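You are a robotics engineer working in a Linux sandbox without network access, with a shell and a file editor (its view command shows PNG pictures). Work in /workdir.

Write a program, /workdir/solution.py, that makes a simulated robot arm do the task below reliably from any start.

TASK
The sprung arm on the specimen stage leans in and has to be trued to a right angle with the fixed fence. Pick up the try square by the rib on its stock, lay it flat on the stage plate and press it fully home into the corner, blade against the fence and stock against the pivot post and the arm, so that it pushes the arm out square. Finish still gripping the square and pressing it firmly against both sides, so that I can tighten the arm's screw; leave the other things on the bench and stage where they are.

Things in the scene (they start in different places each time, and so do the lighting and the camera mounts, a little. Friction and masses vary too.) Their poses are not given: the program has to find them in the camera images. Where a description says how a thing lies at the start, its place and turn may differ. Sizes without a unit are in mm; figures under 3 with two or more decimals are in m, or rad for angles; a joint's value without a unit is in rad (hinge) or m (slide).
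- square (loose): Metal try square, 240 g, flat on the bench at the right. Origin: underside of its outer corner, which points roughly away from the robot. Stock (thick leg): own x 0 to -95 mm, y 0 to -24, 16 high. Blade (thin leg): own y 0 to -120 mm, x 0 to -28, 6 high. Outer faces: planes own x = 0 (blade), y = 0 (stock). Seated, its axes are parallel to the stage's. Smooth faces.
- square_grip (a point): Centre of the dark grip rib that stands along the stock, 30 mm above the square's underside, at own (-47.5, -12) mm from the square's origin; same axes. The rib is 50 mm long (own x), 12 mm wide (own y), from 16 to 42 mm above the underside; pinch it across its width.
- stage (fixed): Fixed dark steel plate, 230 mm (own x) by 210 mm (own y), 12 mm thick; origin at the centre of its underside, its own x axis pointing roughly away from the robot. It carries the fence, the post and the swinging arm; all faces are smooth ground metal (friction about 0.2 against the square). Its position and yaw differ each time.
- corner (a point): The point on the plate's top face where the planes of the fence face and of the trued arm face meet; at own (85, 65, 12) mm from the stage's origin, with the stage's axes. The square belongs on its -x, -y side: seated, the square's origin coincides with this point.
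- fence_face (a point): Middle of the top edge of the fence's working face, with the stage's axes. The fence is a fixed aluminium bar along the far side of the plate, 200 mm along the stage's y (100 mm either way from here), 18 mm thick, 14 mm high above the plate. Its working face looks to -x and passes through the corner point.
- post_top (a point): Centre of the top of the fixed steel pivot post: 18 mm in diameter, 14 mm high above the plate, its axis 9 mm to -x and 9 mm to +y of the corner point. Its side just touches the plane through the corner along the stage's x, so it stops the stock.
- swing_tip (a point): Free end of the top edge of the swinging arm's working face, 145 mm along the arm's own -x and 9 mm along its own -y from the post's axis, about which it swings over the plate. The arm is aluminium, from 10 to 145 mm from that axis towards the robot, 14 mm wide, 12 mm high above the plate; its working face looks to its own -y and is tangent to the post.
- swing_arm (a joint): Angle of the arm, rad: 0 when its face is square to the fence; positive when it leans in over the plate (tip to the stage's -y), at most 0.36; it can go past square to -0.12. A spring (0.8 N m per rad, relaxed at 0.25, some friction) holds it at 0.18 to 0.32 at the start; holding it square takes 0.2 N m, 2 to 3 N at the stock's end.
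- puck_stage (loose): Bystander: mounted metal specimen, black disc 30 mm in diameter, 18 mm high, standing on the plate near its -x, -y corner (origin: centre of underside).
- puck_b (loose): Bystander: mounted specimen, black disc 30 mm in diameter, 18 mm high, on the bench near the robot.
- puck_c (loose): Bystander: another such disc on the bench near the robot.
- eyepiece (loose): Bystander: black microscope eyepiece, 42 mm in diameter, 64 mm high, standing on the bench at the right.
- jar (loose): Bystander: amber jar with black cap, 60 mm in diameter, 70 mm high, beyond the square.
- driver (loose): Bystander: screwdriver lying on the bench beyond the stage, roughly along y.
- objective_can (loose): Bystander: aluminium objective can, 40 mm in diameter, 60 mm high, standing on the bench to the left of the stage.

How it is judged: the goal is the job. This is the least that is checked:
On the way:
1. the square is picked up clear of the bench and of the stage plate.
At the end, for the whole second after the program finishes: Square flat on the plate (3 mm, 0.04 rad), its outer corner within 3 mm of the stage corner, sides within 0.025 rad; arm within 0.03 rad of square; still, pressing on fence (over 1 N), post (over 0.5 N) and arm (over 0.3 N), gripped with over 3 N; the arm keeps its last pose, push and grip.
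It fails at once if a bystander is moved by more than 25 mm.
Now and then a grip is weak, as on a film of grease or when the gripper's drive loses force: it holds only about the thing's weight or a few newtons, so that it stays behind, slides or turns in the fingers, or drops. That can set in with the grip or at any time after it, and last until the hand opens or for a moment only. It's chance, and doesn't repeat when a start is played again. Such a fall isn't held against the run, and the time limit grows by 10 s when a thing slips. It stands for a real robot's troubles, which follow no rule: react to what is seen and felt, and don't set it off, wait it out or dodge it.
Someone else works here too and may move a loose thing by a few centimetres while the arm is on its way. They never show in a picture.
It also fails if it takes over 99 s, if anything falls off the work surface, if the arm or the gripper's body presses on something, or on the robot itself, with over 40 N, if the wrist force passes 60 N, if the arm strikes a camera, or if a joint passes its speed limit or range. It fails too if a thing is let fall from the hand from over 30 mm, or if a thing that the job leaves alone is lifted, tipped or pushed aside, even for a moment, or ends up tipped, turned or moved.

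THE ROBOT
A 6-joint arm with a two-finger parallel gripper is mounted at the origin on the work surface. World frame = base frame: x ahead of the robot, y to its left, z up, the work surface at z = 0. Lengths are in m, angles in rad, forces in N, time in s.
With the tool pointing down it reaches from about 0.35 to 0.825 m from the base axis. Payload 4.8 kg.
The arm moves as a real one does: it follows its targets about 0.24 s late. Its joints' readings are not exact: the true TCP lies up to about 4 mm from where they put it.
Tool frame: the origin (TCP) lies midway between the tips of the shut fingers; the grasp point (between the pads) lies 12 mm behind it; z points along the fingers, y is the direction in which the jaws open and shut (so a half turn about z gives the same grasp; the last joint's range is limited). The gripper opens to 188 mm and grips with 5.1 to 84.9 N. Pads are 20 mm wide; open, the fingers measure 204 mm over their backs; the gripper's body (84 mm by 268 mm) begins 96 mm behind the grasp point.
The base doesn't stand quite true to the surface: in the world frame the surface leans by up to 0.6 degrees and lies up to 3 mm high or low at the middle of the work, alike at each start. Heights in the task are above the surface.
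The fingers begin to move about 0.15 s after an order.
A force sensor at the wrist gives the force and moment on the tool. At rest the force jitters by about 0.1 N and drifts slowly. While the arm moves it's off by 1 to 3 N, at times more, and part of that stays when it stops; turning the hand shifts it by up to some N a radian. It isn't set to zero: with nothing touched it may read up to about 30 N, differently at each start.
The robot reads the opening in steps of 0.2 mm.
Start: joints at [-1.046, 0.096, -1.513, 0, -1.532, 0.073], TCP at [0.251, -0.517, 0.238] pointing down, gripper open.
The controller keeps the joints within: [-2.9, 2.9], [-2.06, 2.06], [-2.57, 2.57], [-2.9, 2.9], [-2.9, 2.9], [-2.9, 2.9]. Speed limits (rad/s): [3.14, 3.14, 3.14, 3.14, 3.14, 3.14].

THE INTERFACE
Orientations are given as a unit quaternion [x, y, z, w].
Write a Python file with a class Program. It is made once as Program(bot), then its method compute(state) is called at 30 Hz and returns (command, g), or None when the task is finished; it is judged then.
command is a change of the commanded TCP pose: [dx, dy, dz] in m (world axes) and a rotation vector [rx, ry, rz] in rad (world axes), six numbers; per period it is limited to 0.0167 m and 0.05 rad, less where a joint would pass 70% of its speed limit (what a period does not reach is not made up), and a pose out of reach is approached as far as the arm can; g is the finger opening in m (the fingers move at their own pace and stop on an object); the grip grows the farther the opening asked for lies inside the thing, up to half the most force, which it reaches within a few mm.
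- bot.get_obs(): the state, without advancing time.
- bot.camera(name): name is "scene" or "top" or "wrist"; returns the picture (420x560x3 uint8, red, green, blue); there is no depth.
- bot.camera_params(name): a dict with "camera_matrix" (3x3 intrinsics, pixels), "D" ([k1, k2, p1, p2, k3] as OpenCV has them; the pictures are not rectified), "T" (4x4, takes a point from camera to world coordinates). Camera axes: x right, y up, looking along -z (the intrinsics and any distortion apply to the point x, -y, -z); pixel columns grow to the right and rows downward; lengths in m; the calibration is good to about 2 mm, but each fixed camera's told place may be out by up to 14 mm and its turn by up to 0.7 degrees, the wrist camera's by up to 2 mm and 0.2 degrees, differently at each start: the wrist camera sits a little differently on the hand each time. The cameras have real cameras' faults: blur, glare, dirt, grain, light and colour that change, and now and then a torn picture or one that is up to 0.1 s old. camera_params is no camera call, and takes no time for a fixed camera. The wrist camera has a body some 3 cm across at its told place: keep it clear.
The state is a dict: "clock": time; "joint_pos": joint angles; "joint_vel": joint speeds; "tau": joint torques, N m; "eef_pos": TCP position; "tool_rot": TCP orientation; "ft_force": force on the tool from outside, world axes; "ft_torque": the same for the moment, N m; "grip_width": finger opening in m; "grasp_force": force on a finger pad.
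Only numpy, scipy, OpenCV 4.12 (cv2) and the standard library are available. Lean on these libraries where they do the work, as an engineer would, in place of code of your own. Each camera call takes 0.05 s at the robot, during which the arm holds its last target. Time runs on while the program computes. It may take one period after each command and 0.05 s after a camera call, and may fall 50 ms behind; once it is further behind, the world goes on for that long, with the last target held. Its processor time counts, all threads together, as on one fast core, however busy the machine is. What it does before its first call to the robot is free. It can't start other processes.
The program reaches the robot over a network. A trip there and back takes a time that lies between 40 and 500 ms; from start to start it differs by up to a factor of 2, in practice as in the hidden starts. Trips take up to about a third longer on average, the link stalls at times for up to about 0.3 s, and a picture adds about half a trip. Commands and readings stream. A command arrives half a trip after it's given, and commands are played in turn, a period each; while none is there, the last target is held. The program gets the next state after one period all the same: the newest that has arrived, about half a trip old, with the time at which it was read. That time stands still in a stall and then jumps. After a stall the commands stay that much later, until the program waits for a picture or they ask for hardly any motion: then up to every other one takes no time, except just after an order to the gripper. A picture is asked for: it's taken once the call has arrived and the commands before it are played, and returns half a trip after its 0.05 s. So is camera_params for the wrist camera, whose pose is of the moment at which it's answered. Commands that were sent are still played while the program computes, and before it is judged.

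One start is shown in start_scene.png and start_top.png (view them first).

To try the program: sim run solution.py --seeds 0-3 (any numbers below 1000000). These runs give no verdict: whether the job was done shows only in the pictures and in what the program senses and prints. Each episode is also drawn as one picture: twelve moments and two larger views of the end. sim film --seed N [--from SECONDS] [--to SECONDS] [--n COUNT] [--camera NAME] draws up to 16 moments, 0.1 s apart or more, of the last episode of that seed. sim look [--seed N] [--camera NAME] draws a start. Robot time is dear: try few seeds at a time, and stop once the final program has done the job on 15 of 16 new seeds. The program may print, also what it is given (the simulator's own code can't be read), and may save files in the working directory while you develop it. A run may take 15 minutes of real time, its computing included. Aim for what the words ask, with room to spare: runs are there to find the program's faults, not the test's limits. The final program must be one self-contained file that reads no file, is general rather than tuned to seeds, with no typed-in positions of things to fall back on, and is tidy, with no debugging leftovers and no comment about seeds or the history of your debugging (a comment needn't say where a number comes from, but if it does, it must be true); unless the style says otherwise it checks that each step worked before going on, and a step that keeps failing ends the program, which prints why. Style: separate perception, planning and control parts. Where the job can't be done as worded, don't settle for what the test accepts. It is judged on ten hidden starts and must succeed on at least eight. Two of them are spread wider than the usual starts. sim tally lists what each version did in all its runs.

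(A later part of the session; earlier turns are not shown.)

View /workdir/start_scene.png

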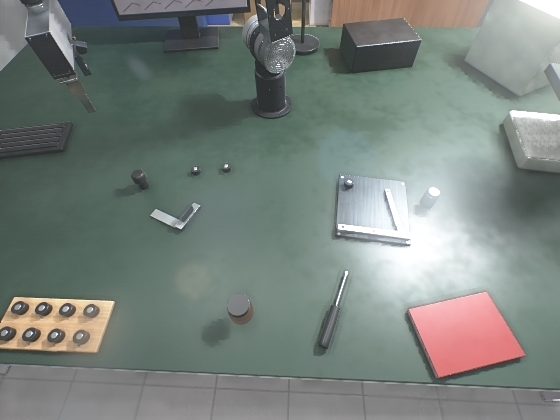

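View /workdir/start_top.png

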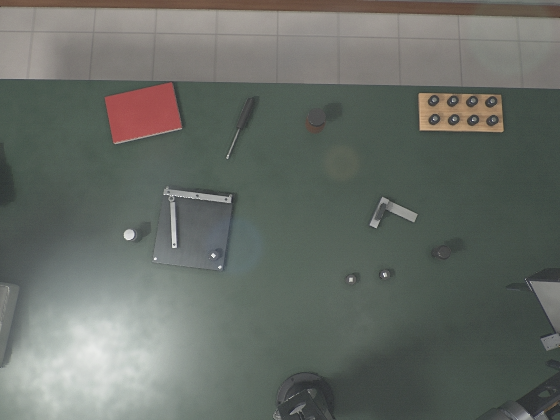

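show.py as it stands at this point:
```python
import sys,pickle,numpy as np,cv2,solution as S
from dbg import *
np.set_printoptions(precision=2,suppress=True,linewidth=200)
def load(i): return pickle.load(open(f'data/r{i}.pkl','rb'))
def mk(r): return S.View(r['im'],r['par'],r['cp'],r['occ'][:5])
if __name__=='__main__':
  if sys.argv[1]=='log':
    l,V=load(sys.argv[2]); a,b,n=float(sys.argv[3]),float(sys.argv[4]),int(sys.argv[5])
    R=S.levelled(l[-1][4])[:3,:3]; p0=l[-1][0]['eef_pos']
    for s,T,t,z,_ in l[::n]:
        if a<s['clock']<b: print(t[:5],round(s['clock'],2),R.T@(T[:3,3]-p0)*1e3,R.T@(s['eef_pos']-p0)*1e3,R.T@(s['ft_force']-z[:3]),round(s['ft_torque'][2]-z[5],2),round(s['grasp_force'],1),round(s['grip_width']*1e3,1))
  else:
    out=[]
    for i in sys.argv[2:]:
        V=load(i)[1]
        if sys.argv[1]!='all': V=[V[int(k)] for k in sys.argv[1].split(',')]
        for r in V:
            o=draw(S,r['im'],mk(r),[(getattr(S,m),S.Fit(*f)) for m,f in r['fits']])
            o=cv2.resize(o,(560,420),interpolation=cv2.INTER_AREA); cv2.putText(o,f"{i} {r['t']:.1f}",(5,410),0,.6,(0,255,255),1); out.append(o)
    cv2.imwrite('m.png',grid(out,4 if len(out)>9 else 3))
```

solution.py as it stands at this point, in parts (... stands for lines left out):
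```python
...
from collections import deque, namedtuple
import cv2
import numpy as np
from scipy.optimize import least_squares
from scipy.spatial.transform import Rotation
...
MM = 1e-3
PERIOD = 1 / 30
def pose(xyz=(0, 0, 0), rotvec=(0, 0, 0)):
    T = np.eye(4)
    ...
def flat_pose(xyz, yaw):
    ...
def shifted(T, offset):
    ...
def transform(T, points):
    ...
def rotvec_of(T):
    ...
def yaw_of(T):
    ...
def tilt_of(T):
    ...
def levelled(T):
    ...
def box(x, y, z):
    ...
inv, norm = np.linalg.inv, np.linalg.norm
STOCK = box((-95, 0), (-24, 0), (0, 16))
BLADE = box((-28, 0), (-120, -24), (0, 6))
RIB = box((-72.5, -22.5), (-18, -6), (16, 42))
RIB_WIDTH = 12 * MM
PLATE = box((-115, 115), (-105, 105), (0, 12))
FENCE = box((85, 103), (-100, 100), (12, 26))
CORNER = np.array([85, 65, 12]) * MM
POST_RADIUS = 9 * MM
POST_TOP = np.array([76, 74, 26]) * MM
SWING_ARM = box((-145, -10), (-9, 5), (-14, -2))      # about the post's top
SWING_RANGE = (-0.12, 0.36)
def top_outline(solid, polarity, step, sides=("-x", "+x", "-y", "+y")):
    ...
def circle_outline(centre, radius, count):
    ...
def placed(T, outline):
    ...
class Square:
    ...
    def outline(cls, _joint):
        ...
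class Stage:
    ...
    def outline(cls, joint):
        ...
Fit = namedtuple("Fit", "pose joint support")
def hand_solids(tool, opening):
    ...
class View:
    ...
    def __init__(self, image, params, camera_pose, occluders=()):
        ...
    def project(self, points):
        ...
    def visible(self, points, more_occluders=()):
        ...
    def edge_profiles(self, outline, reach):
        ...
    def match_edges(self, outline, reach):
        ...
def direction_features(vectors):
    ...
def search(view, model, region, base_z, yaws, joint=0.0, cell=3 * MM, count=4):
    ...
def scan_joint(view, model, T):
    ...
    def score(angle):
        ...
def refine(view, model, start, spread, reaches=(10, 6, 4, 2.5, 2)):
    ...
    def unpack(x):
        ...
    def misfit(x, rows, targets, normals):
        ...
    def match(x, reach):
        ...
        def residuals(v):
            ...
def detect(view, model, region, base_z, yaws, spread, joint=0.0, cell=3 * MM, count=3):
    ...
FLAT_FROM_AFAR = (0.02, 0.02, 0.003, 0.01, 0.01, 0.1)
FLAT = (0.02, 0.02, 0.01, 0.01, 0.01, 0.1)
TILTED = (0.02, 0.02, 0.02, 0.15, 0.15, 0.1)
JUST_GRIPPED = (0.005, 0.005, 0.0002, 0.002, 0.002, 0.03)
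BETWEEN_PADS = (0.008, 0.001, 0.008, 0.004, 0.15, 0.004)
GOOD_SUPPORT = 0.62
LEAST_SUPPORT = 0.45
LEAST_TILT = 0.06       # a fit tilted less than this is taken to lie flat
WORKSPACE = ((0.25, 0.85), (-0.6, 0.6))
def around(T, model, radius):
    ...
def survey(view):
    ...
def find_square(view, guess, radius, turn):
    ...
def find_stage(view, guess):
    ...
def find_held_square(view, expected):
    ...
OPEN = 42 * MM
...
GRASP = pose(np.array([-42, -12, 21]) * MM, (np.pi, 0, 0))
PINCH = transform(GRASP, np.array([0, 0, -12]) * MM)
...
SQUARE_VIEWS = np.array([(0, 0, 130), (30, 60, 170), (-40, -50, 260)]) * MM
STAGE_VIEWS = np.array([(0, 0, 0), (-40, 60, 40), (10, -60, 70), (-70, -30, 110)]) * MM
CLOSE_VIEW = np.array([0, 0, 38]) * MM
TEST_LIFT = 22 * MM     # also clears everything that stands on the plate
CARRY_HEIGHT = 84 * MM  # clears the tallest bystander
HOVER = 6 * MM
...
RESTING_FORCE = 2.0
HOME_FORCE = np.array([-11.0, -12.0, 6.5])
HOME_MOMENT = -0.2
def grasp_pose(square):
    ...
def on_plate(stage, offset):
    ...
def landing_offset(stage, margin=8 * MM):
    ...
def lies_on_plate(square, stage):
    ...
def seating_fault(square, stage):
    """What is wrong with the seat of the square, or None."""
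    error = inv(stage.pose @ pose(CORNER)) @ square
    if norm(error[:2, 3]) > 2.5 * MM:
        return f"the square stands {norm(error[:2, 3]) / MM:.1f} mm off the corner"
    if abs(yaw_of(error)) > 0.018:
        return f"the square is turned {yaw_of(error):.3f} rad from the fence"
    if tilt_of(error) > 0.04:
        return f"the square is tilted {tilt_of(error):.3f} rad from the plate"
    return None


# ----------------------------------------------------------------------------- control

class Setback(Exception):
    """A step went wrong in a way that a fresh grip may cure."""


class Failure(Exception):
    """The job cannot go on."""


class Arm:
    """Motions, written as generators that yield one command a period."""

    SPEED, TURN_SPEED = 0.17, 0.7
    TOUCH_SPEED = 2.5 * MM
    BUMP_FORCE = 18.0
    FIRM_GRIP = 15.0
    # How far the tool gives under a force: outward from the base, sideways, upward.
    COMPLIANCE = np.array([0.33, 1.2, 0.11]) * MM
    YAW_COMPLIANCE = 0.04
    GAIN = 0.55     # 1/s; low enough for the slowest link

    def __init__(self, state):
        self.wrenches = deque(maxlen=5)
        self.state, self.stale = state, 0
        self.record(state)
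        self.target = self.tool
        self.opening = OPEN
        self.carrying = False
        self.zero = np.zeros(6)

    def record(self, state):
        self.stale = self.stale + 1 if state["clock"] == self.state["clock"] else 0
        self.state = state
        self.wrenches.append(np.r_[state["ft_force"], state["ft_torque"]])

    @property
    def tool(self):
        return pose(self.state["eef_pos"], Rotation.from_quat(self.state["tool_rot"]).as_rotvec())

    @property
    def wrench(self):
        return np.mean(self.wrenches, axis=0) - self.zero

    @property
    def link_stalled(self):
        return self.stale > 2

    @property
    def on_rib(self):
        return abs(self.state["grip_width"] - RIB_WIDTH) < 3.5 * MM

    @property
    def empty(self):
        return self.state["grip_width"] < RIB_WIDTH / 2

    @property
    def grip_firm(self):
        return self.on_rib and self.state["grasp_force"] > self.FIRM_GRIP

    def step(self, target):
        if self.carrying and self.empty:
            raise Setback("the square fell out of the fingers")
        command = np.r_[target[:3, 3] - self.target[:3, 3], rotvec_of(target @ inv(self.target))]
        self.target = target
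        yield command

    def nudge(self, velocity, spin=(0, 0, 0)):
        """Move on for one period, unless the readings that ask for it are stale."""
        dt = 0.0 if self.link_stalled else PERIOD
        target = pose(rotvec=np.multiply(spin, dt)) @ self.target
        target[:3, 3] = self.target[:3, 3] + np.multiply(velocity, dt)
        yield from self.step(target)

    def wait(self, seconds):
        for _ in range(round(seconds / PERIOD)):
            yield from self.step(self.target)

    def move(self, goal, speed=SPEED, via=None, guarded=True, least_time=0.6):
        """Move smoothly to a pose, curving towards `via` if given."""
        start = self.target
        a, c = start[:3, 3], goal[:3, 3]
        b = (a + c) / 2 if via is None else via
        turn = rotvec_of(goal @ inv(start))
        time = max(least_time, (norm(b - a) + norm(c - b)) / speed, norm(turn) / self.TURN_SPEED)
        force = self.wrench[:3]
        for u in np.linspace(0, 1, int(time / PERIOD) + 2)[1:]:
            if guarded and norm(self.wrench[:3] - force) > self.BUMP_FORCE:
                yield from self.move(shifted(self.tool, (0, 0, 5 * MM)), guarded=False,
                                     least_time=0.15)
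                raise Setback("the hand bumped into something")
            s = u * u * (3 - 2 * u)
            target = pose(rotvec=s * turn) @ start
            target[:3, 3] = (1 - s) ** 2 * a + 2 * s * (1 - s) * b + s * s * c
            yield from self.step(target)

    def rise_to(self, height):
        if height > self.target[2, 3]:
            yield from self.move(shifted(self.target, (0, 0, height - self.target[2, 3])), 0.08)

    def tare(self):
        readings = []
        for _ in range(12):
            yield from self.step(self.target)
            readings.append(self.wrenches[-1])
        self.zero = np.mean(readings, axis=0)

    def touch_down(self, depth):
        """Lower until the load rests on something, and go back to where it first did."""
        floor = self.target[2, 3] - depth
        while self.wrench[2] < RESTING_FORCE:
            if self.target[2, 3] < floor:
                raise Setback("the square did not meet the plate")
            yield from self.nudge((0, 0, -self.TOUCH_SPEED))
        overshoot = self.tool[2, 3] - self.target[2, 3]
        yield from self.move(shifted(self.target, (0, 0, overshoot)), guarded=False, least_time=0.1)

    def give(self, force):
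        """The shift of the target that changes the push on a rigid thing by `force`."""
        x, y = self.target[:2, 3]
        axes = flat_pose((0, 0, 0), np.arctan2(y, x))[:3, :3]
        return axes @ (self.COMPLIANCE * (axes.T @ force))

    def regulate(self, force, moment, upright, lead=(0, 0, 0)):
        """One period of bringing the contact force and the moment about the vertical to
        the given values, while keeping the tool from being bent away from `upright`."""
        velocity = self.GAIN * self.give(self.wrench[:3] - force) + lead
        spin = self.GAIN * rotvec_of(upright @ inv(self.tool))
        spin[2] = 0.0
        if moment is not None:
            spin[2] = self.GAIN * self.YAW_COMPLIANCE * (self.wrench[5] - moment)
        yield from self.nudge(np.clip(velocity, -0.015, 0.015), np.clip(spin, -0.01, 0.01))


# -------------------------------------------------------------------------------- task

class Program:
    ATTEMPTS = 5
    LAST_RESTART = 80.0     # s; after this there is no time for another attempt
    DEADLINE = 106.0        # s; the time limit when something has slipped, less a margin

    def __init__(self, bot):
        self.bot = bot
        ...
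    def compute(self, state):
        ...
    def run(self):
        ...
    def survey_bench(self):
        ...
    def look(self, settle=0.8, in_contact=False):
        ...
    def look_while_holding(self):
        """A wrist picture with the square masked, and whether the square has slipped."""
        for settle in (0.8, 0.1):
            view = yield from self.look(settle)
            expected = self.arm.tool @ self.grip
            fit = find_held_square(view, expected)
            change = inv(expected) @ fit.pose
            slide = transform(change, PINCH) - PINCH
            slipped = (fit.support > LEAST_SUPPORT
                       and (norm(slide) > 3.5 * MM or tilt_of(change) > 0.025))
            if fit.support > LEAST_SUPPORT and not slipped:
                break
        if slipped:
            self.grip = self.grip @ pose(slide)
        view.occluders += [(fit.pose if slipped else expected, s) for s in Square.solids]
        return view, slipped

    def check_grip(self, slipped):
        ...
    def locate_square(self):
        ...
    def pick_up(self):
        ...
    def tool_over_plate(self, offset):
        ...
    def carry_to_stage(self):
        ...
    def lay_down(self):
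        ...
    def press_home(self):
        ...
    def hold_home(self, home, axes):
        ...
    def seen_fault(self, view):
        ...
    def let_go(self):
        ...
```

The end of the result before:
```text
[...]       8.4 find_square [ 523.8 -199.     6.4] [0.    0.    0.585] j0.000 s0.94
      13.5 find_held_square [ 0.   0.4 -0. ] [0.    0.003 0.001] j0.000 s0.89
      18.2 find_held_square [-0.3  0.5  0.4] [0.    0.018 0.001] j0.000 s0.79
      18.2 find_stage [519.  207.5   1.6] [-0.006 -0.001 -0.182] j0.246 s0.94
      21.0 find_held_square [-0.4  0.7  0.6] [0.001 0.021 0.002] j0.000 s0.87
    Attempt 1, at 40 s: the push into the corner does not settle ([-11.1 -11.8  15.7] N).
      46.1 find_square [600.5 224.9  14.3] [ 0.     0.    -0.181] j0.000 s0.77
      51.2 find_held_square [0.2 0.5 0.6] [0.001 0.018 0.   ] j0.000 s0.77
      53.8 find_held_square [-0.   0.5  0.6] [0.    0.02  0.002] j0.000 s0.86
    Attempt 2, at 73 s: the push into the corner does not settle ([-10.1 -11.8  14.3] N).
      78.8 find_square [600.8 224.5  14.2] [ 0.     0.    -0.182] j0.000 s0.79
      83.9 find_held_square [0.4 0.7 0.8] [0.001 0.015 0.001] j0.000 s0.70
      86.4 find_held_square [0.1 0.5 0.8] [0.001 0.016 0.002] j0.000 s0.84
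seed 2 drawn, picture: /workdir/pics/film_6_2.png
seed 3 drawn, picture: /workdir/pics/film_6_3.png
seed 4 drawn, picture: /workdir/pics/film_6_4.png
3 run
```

```bash
cd /workdir; ls data; python3 show.py all 3928_814; python3 show.py log 3928_814 8 13 8;  python3 show.py log 3928_814 31 38 8
```

View /workdir/m.png

View /workdir/pics/film_6_2.png

```text
a.pkl
b.pkl
p0.pkl
r3928_814.pkl
pick_ 8.05 [ -34.63 -266.9    21.47] [ -34.67 -266.9    22.1 ] [ 7.09 -0.53 -1.25] -0.02 0.0 42.0
pick_ 8.32 [ -34.53 -266.68   14.48] [ -34.67 -266.89   22.1 ] [ 6.94 -0.45 -1.5 ] -0.02 0.0 42.0
pick_ 8.55 [ -34.36 -266.33    3.25] [ -34.57 -266.87   20.61] [ 7.13 -0.64 -1.4 ] -0.02 0.0 42.0
pick_ 8.85 [ -34.19 -265.98   -7.97] [ -34.52 -266.61   12.43] [ 6.91 -0.4  -1.2 ] -0.02 0.0 42.0
pick_ 9.12 [ -34.08 -265.77  -14.97] [ -34.37 -266.26    1.14] [ 7.31 -0.73 -1.42] -0.04 0.0 42.0
pick_ 9.37 [ -34.07 -265.75  -15.63] [ -34.23 -265.99   -7.92] [ 6.56 -0.19 -1.3 ] -0.03 0.0 42.0
pick_ 9.62 [ -34.07 -265.75  -15.63] [ -34.17 -265.78  -13.91] [ 6.97 -0.53 -1.11] -0.02 0.0 42.0
pick_ 9.93 [ -34.07 -265.75  -15.63] [ -34.06 -265.77  -15.45] [ 7.19 -0.38 -1.17] -0.03 0.0 42.0
pick_ 10.19 [ -34.07 -265.75  -15.63] [ -34.08 -265.76  -15.63] [ 7.05 -0.24 -1.08] -0.03 0.0 15.8
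let_g 10.45 [ -34.07 -265.75  -15.63] [ -33.93 -265.83  -15.59] [ 7.24 -0.6  -1.57] -0.02 11.2 12.0
let_g 11.08 [ -34.07 -265.75  -15.63] [ -33.98 -265.82  -15.63] [ 7.36 -0.44 -1.77] -0.03 7.2 12.0
let_g 11.38 [ -34.07 -265.75  -15.63] [ -34.02 -265.79  -15.62] [ 6.77 -0.12 -1.34] -0.03 0.0 37.3
let_g 11.64 [ -34.07 -265.75   -3.96] [ -34.04 -265.81  -15.63] [ 6.72 -0.27 -1.47] -0.02 0.0 42.0
let_g 11.89 [ -34.07 -265.75   18.02] [ -34.14 -265.75  -15.61] [ 7.52 -0.28 -1.46] -0.02 0.0 42.0
pick_ 12.17 [ -34.07 -265.75   22.37] [ -37.38 -264.72   -4.27] [ 7.02 -0.5  -1.08] -0.04 0.0 42.0
pick_ 12.44 [ -34.07 -265.75   22.37] [ -34.05 -265.79   16.84] [ 7.2  -0.49 -1.03] -0.01 0.0 42.0
pick_ 12.71 [ -34.07 -265.75   22.37] [ -34.21 -265.73   21.45] [ 7.06 -0.18 -1.51] -0.03 0.0 42.0
pick_ 12.97 [ -34.07 -265.75   22.37] [ -34.15 -265.74   22.16] [ 7.13 -0.24 -1.41] -0.03 0.0 42.0
carry 31.22 [-12.77 -25.36  68.3 ] [-11.15 -25.93  70.4 ] [ 6.9   0.47 -3.64] 0.0 42.4 11.8
lay_d 32.17 [-12.46 -25.18  67.97] [-12.69 -25.57  68.63] [ 7.2  -0.38 -3.82] 0.02 42.4 11.8
lay_d 32.45 [ -8.87 -18.04  54.21] [-12.69 -25.59  68.63] [ 7.45 -0.41 -3.81] 0.0 42.4 11.8
lay_d 32.71 [-3.99 -8.3  32.52] [-11.19 -25.08  67.06] [ 8.18  0.01 -2.68] 0.01 42.4 11.8
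lay_d 32.98 [-0.92 -2.2  13.5 ] [ -8.08 -18.83  51.72] [ 7.06 -1.23 -3.72] 0.01 42.4 11.8
lay_d 33.26 [-0.1  -0.57  2.5 ] [-3.79 -8.07 30.03] [ 7.92 -0.31 -3.63] 0.0 42.4 11.8
lay_d 33.49 [-0.08 -0.52  0.46] [-1.37 -2.98 14.38] [ 6.78 -0.44 -3.75] 0.0 42.4 11.8
lay_d 33.77 [-0.08 -0.52  0.46] [-0.36 -1.03  3.22] [ 7.64 -0.09 -4.19] 0.01 42.4 11.8
lay_d 34.06 [-0.08 -0.52  0.46] [-0.12 -0.77  0.59] [ 7.42 -0.26 -4.  ] 0.01 42.4 11.8
lay_d 34.7 [-0.2  -0.48  0.14] [-0.21 -0.48  0.12] [ 7.55  0.04 -3.78] 0.01 42.4 11.8
let_g 35.33 [-0.66 -1.07 -0.16] [-0.21 -0.48  0.12] [ 7.37  0.1  -3.96] 0.01 42.4 11.8
let_g 35.58 [-0.66 -1.07 -1.49] [-0.47 -0.5  -0.49] [ 7.28  0.11 -3.94] 0.01 42.4 11.8
let_g 35.87 [-0.66 -1.07 -2.2 ] [-0.8  -0.38 -1.1 ] [ 7.53 -0.19 -3.01] 0.0 42.4 11.8
let_g 36.12 [-0.66 -1.07 -2.2 ] [-0.59 -0.36 -1.47] [ 7.26  0.13 -1.97] -0.01 42.5 11.8
let_g 36.4 [-0.66 -1.07 -2.2 ] [-0.61 -0.36 -1.68] [ 6.9  -0.   -1.52] -0.01 42.5 11.8
let_g 36.65 [-0.66 -1.07 -2.2 ] [-0.64 -0.36 -1.74] [ 6.89  0.27 -1.14] -0.01 42.5 11.8
let_g 36.93 [-0.66 -1.07 -2.2 ] [-0.51 -0.59 -1.74] [ 7.26 -0.46 -0.82] 0.01 0.0 39.7
let_g 37.2 [-0.66 -1.07 11.03] [-0.46 -1.03 -1.73] [ 7.69  0.2  -1.16] 0.02 0.0 42.0
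let_g 37.46 [-0.66 -1.07 30.06] [-0.52 -1.06 -1.74] [ 7.71 -0.22 -0.61] 0.01 0.0 42.0
pick_ 37.73 [-0.59 -0.91 32.37] [-3.37 -1.46 11.19] [ 7.92 -0.28 -0.82] -0.01 0.0 42.0
pick_ 37.99 [-0.35 -0.37 32.37] [ 0.06 -0.98 28.05] [ 7.71 -0.17 -0.5 ] 0.0 0.0 42.0
```

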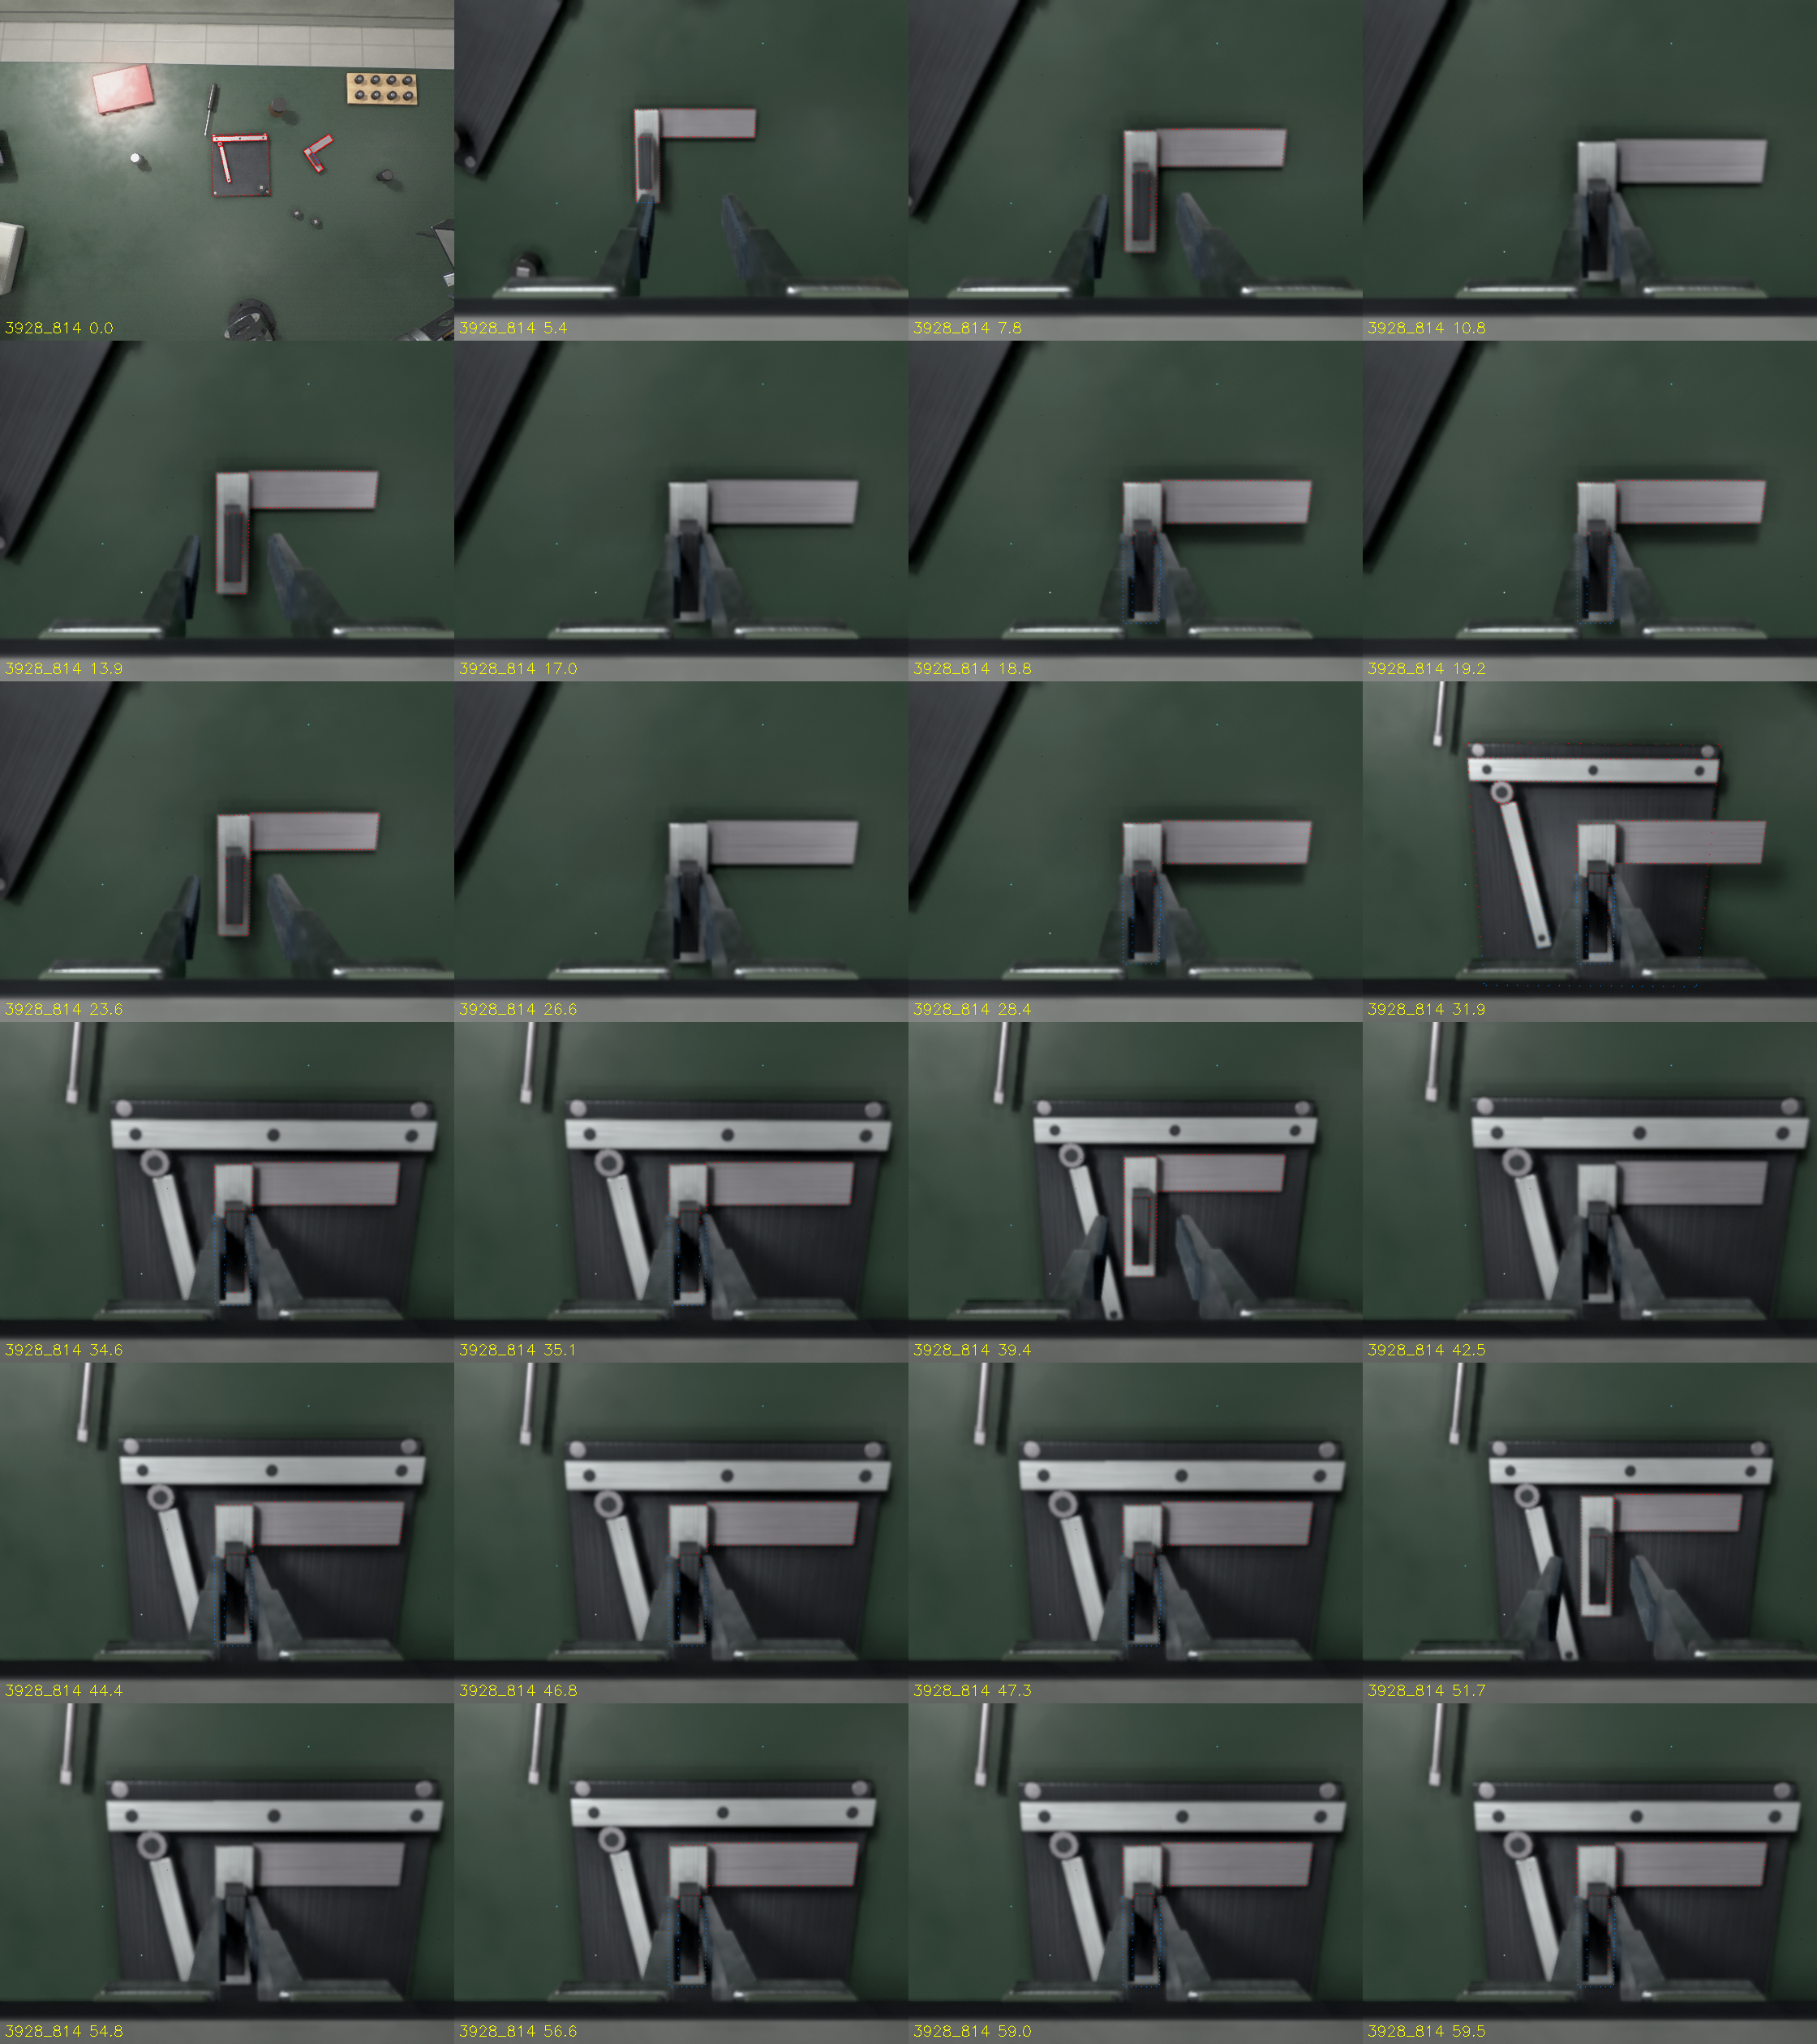

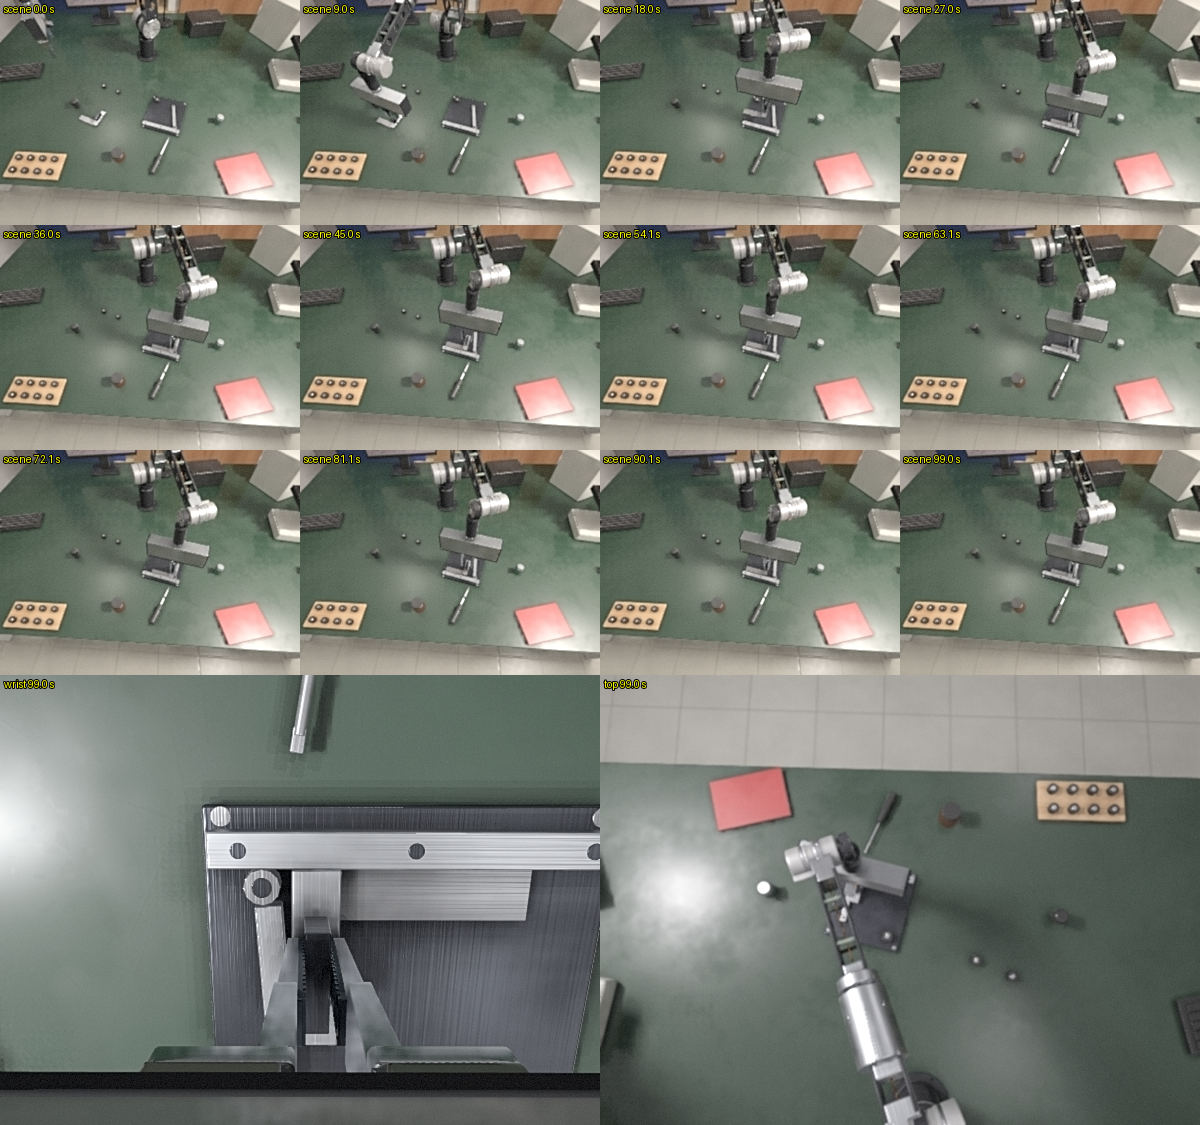

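```bash
cd /workdir; python3 show.py log 3928_814 9.9 11.4 1 | cut -c1-12,60-; python3 show.py log 3928_814 16 17.5 2| cut -c1-12,60-
cat > t3.py <<'E'
from show import *
from solution import *
import solution as S
class Held(Square):
    _outline=Square._outline[Square._outline[:,6]>0]
l,V=load('3928_814')
C=np.array([(0,0,16),(0,-24,16),(0,-120,6),(-28,-120,6),(-28,-30,6)])*MM
ref=None
for k,r in enumerate(V):
    if k in (3,5,9,15,20): g=V[k+1]['grip'] if k!=3 else V[5]['grip']; ref=None
    elif k in (0,1,2,4,8,14,19): continue
    v=mk(r)
    f=refine(v,Held,r['tool']@g,(0.008, 0.001, 0.008, 0.004, 0.03, 0.004),reaches=(6,4,2.5,2))
    px=v.project(transform(f.pose,C))
    if ref is None: ref=px
    d=inv(r['tool']@g)@f.pose
    print(k,round(r['t'],1),d[:3,3]*1e3,rotvec_of(d)*100,round(f.support,2),norm(px-ref,axis=1))
E
python3 t3.py
sed 's/ATTEMPTS = 5/ATTEMPTS = 1/; s/tilt_of(change) > 0.025/tilt_of(change) > 0.1/' solution.py | cat - hook.py > dev.py; sim run dev.py --seeds 2
```

```text
pick_ 9.93 [45] [ 7.19 -0.38 -1.17] -0.03 0.0 42.0
pick_ 9.96 [48] [ 6.95 -0.42 -1.17] -0.02 0.0 42.0
pick_ 9.99 [53] [ 6.97 -0.42 -1.37] -0.02 0.0 42.0
pick_ 10.03 .54] [ 7.08 -0.47 -1.05] -0.03 0.0 42.0
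pick_ 10.06 .57] [ 6.92 -0.29 -0.99] -0.02 0.0 41.1
pick_ 10.09 .59] [ 7.05 -0.33 -0.88] -0.02 0.0 36.7
pick_ 10.12 .6 ] [ 7.19 -0.33 -1.08] -0.03 0.0 30.6
pick_ 10.16 .61] [ 7.2  -0.26 -1.15] -0.03 0.0 23.4
pick_ 10.19 .63] [ 7.05 -0.24 -1.08] -0.03 0.0 15.8
pick_ 10.22 .54] [7.25 0.11 0.46] -0.03 42.4 11.8
pick_ 10.26 .56] [ 7.08 -1.22 -0.9 ] -0.02 42.4 11.8
pick_ 10.29 .58] [ 7.22 -0.88 -0.85] -0.02 42.4 11.8
pick_ 10.32 .54] [ 6.69 -0.41 -1.05] -0.02 42.4 11.8
pick_ 10.36 .59] [ 7.19 -0.91 -1.17] -0.03 42.4 11.8
pick_ 10.39 .57] [ 6.95 -0.41 -1.02] -0.03 42.4 11.8
pick_ 10.43 .55] [ 6.74 -0.63 -0.76] -0.03 23.9 11.8
let_g 10.45 .59] [ 7.24 -0.6  -1.57] -0.02 11.2 12.0
let_g 10.88 .65] [ 7.11 -0.67 -1.7 ] -0.02 7.2 12.0
let_g 10.91 .62] [ 7.3  -0.67 -1.51] -0.03 7.2 12.0
let_g 10.93 .63] [ 7.23 -0.57 -1.66] -0.03 7.2 12.0
let_g 10.97 .63] [ 7.14 -0.51 -1.63] -0.02 7.2 12.0
let_g 10.98 .63] [ 7.2  -0.56 -1.52] -0.02 7.2 12.0
let_g 11.02 .62] [ 7.1  -0.51 -1.58] -0.02 7.2 12.0
let_g 11.06 .64] [ 6.88 -0.46 -1.52] -0.01 7.2 12.0
let_g 11.08 .63] [ 7.36 -0.44 -1.77] -0.03 7.2 12.0
let_g 11.08 .63] [ 7.36 -0.44 -1.77] -0.03 7.2 12.0
let_g 11.18 .62] [ 7.   -0.62 -1.73] -0.02 7.2 12.0
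let_g 11.2 [63] [ 7.1  -0.44 -1.52] -0.02 7.2 12.0
let_g 11.22 .64] [ 7.11 -0.44 -1.26] -0.03 0.0 12.4
let_g 11.28 .64] [ 6.83 -0.1  -1.32] -0.03 0.0 18.8
let_g 11.31 .61] [ 6.84 -0.2  -1.4 ] -0.01 0.0 25.3
let_g 11.34 .61] [ 6.87 -0.42 -1.31] -0.03 0.0 32.5
let_g 11.38 .62] [ 6.77 -0.12 -1.34] -0.03 0.0 37.3
pick_ 16.02 .93] [ 6.96 -0.73 -1.25] -0.05 0.0 42.0
pick_ 16.07 .24] [ 6.96 -0.31 -1.68] -0.03 0.0 42.0
pick_ 16.12 .38] [ 7.26 -0.61 -1.29] -0.02 0.0 42.0
pick_ 16.22 .52] [ 6.93 -0.5  -0.98] -0.03 0.0 33.8
pick_ 16.27 .6 ] [ 7.12 -0.45 -0.88] -0.02 0.0 23.4
pick_ 16.34 .54] [ 7.25 -0.36 -1.42] -0.03 42.4 11.8
pick_ 16.41 .59] [ 6.77 -0.8  -0.95] -0.01 42.4 11.8
pick_ 16.48 .6 ] [ 7.34 -0.46 -0.91] -0.03 42.4 11.8
pick_ 16.55 .6 ] [ 7.23 -0.58 -1.05] -0.03 42.4 11.8
pick_ 17.0 [58] [ 6.96 -0.43 -0.92] -0.02 42.4 11.8
pick_ 17.07 .59] [ 7.05 -0.59 -1.11] -0.03 42.4 11.8
pick_ 17.16 .57] [ 7.34 -0.92 -1.07] -0.04 42.4 11.8
pick_ 17.22 .6 ] [ 7.3  -0.83 -1.08] -0.03 42.4 11.8
pick_ 17.27 .58] [ 7.35 -0.94 -1.4 ] -0.03 42.4 11.8
pick_ 17.36 .58] [ 7.23 -0.87 -1.15] -0.03 42.4 11.8
pick_ 17.43 .59] [ 7.19 -0.94 -1.01] -0.04 42.4 11.8
pick_ 17.47 .6 ] [ 7.55 -0.95 -1.29] -0.03 42.4 11.8
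3 10.8 [-0.18 -0.04 -0.24] [0.07 1.41 0.09] 0.9 [0. 0. 0. 0. 0.]
5 17.0 [-0.12  0.04  0.03] [0.06 1.59 0.09] 0.9 [0. 0. 0. 0. 0.]
6 18.8 [-0.    0.68  0.35] [0.03 1.58 0.17] 0.91 [1.32 1.25 0.9  0.82 1.09]
7 19.2 [-0.01  0.64  0.27] [0.03 1.5  0.16] 0.9 [1.23 1.17 0.89 0.85 1.04]
9 26.6 [-0.18 -0.   -0.12] [0.06 1.6  0.11] 0.9 [0. 0. 0. 0. 0.]
10 28.4 [0.08 0.86 0.63] [0.03 1.3  0.17] 0.91 [1.78 1.6  0.87 0.87 1.43]
11 31.9 [-0.32 -0.22 -1.11] [ 0.08 -0.13  0.28] 0.83 [0.68 0.46 0.64 1.16 0.49]
12 34.6 [-1.7   0.37 -4.26] [0.1  3.16 0.38] 0.9 [1.15 1.77 5.07 4.23 1.42]
13 35.1 [-1.67  0.37 -4.2 ] [0.1  3.06 0.36] 0.9 [1.15 1.77 5.02 4.21 1.43]
15 42.5 [-0.03  0.01  0.06] [ 0.   -0.02  0.06] 0.89 [0. 0. 0. 0. 0.]
16 44.4 [-0.32 -0.14 -1.03] [0.04 0.69 0.12] 0.84 [0.35 0.12 0.87 0.63 0.14]
17 46.8 [-0.26 -0.07 -0.84] [0.05 0.26 0.14] 0.89 [0.2  0.02 0.83 0.71 0.12]
18 47.3 [-0.25 -0.06 -0.8 ] [0.05 0.18 0.14] 0.89 [0.2  0.02 0.8  0.71 0.12]
20 54.8 [-0.02  0.04  0.1 ] [-0.    0.17  0.05] 0.89 [0. 0. 0. 0. 0.]
21 56.6 [-0.28 -0.16 -0.93] [0.03 0.06 0.09] 0.88 [0.48 0.25 0.72 0.71 0.22]
22 59.0 [-0.22 -0.06 -0.73] [0.03 0.26 0.11] 0.9 [0.26 0.07 0.69 0.64 0.14]
23 59.5 [-0.23 -0.06 -0.71] [0.03 0.14 0.11] 0.9 [0.27 0.1  0.68 0.66 0.13]
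seed 2: ran (12.72 s, 1.33 s of it while the program computed)
  peaks (forces smoothed over 0.04 s; joint_speed as a share of its limit): {'wrist_N': 2.36, 'joint_speed': 0.13}; upsets: ['square was moved 19 mm at 3.8 s']
  printed:
      0.0 top stage [551.5 142.6   0.6] [ 0.001 -0.001 -0.244] j0.258 s0.92
      0.0 top sq [ 648.1 -238.3    0.5] [-0.006 -0.    -0.368] j0.000 s0.85
      5.6 find_square [ 652.9 -246.7    8.1] [ 0.    0.   -0.37] j0.000 s0.99
      8.1 find_square [ 653.1 -246.3    8.2] [ 0.     0.    -0.371] j0.000 s0.90
    Attempt 1, at 11 s: the grip has gone weak.
    Stopped: the grip has gone weak, with no time or attempt left.
      end 3807_977 [  1.0909  -5.1    -24.8264] 0.04 grip 42.4 tilt [-0.0011 -0.0001] held [-0.2  0.8  0. ]
seed 2 drawn, picture: /workdir/pics/film_7_2.png
1 run
```

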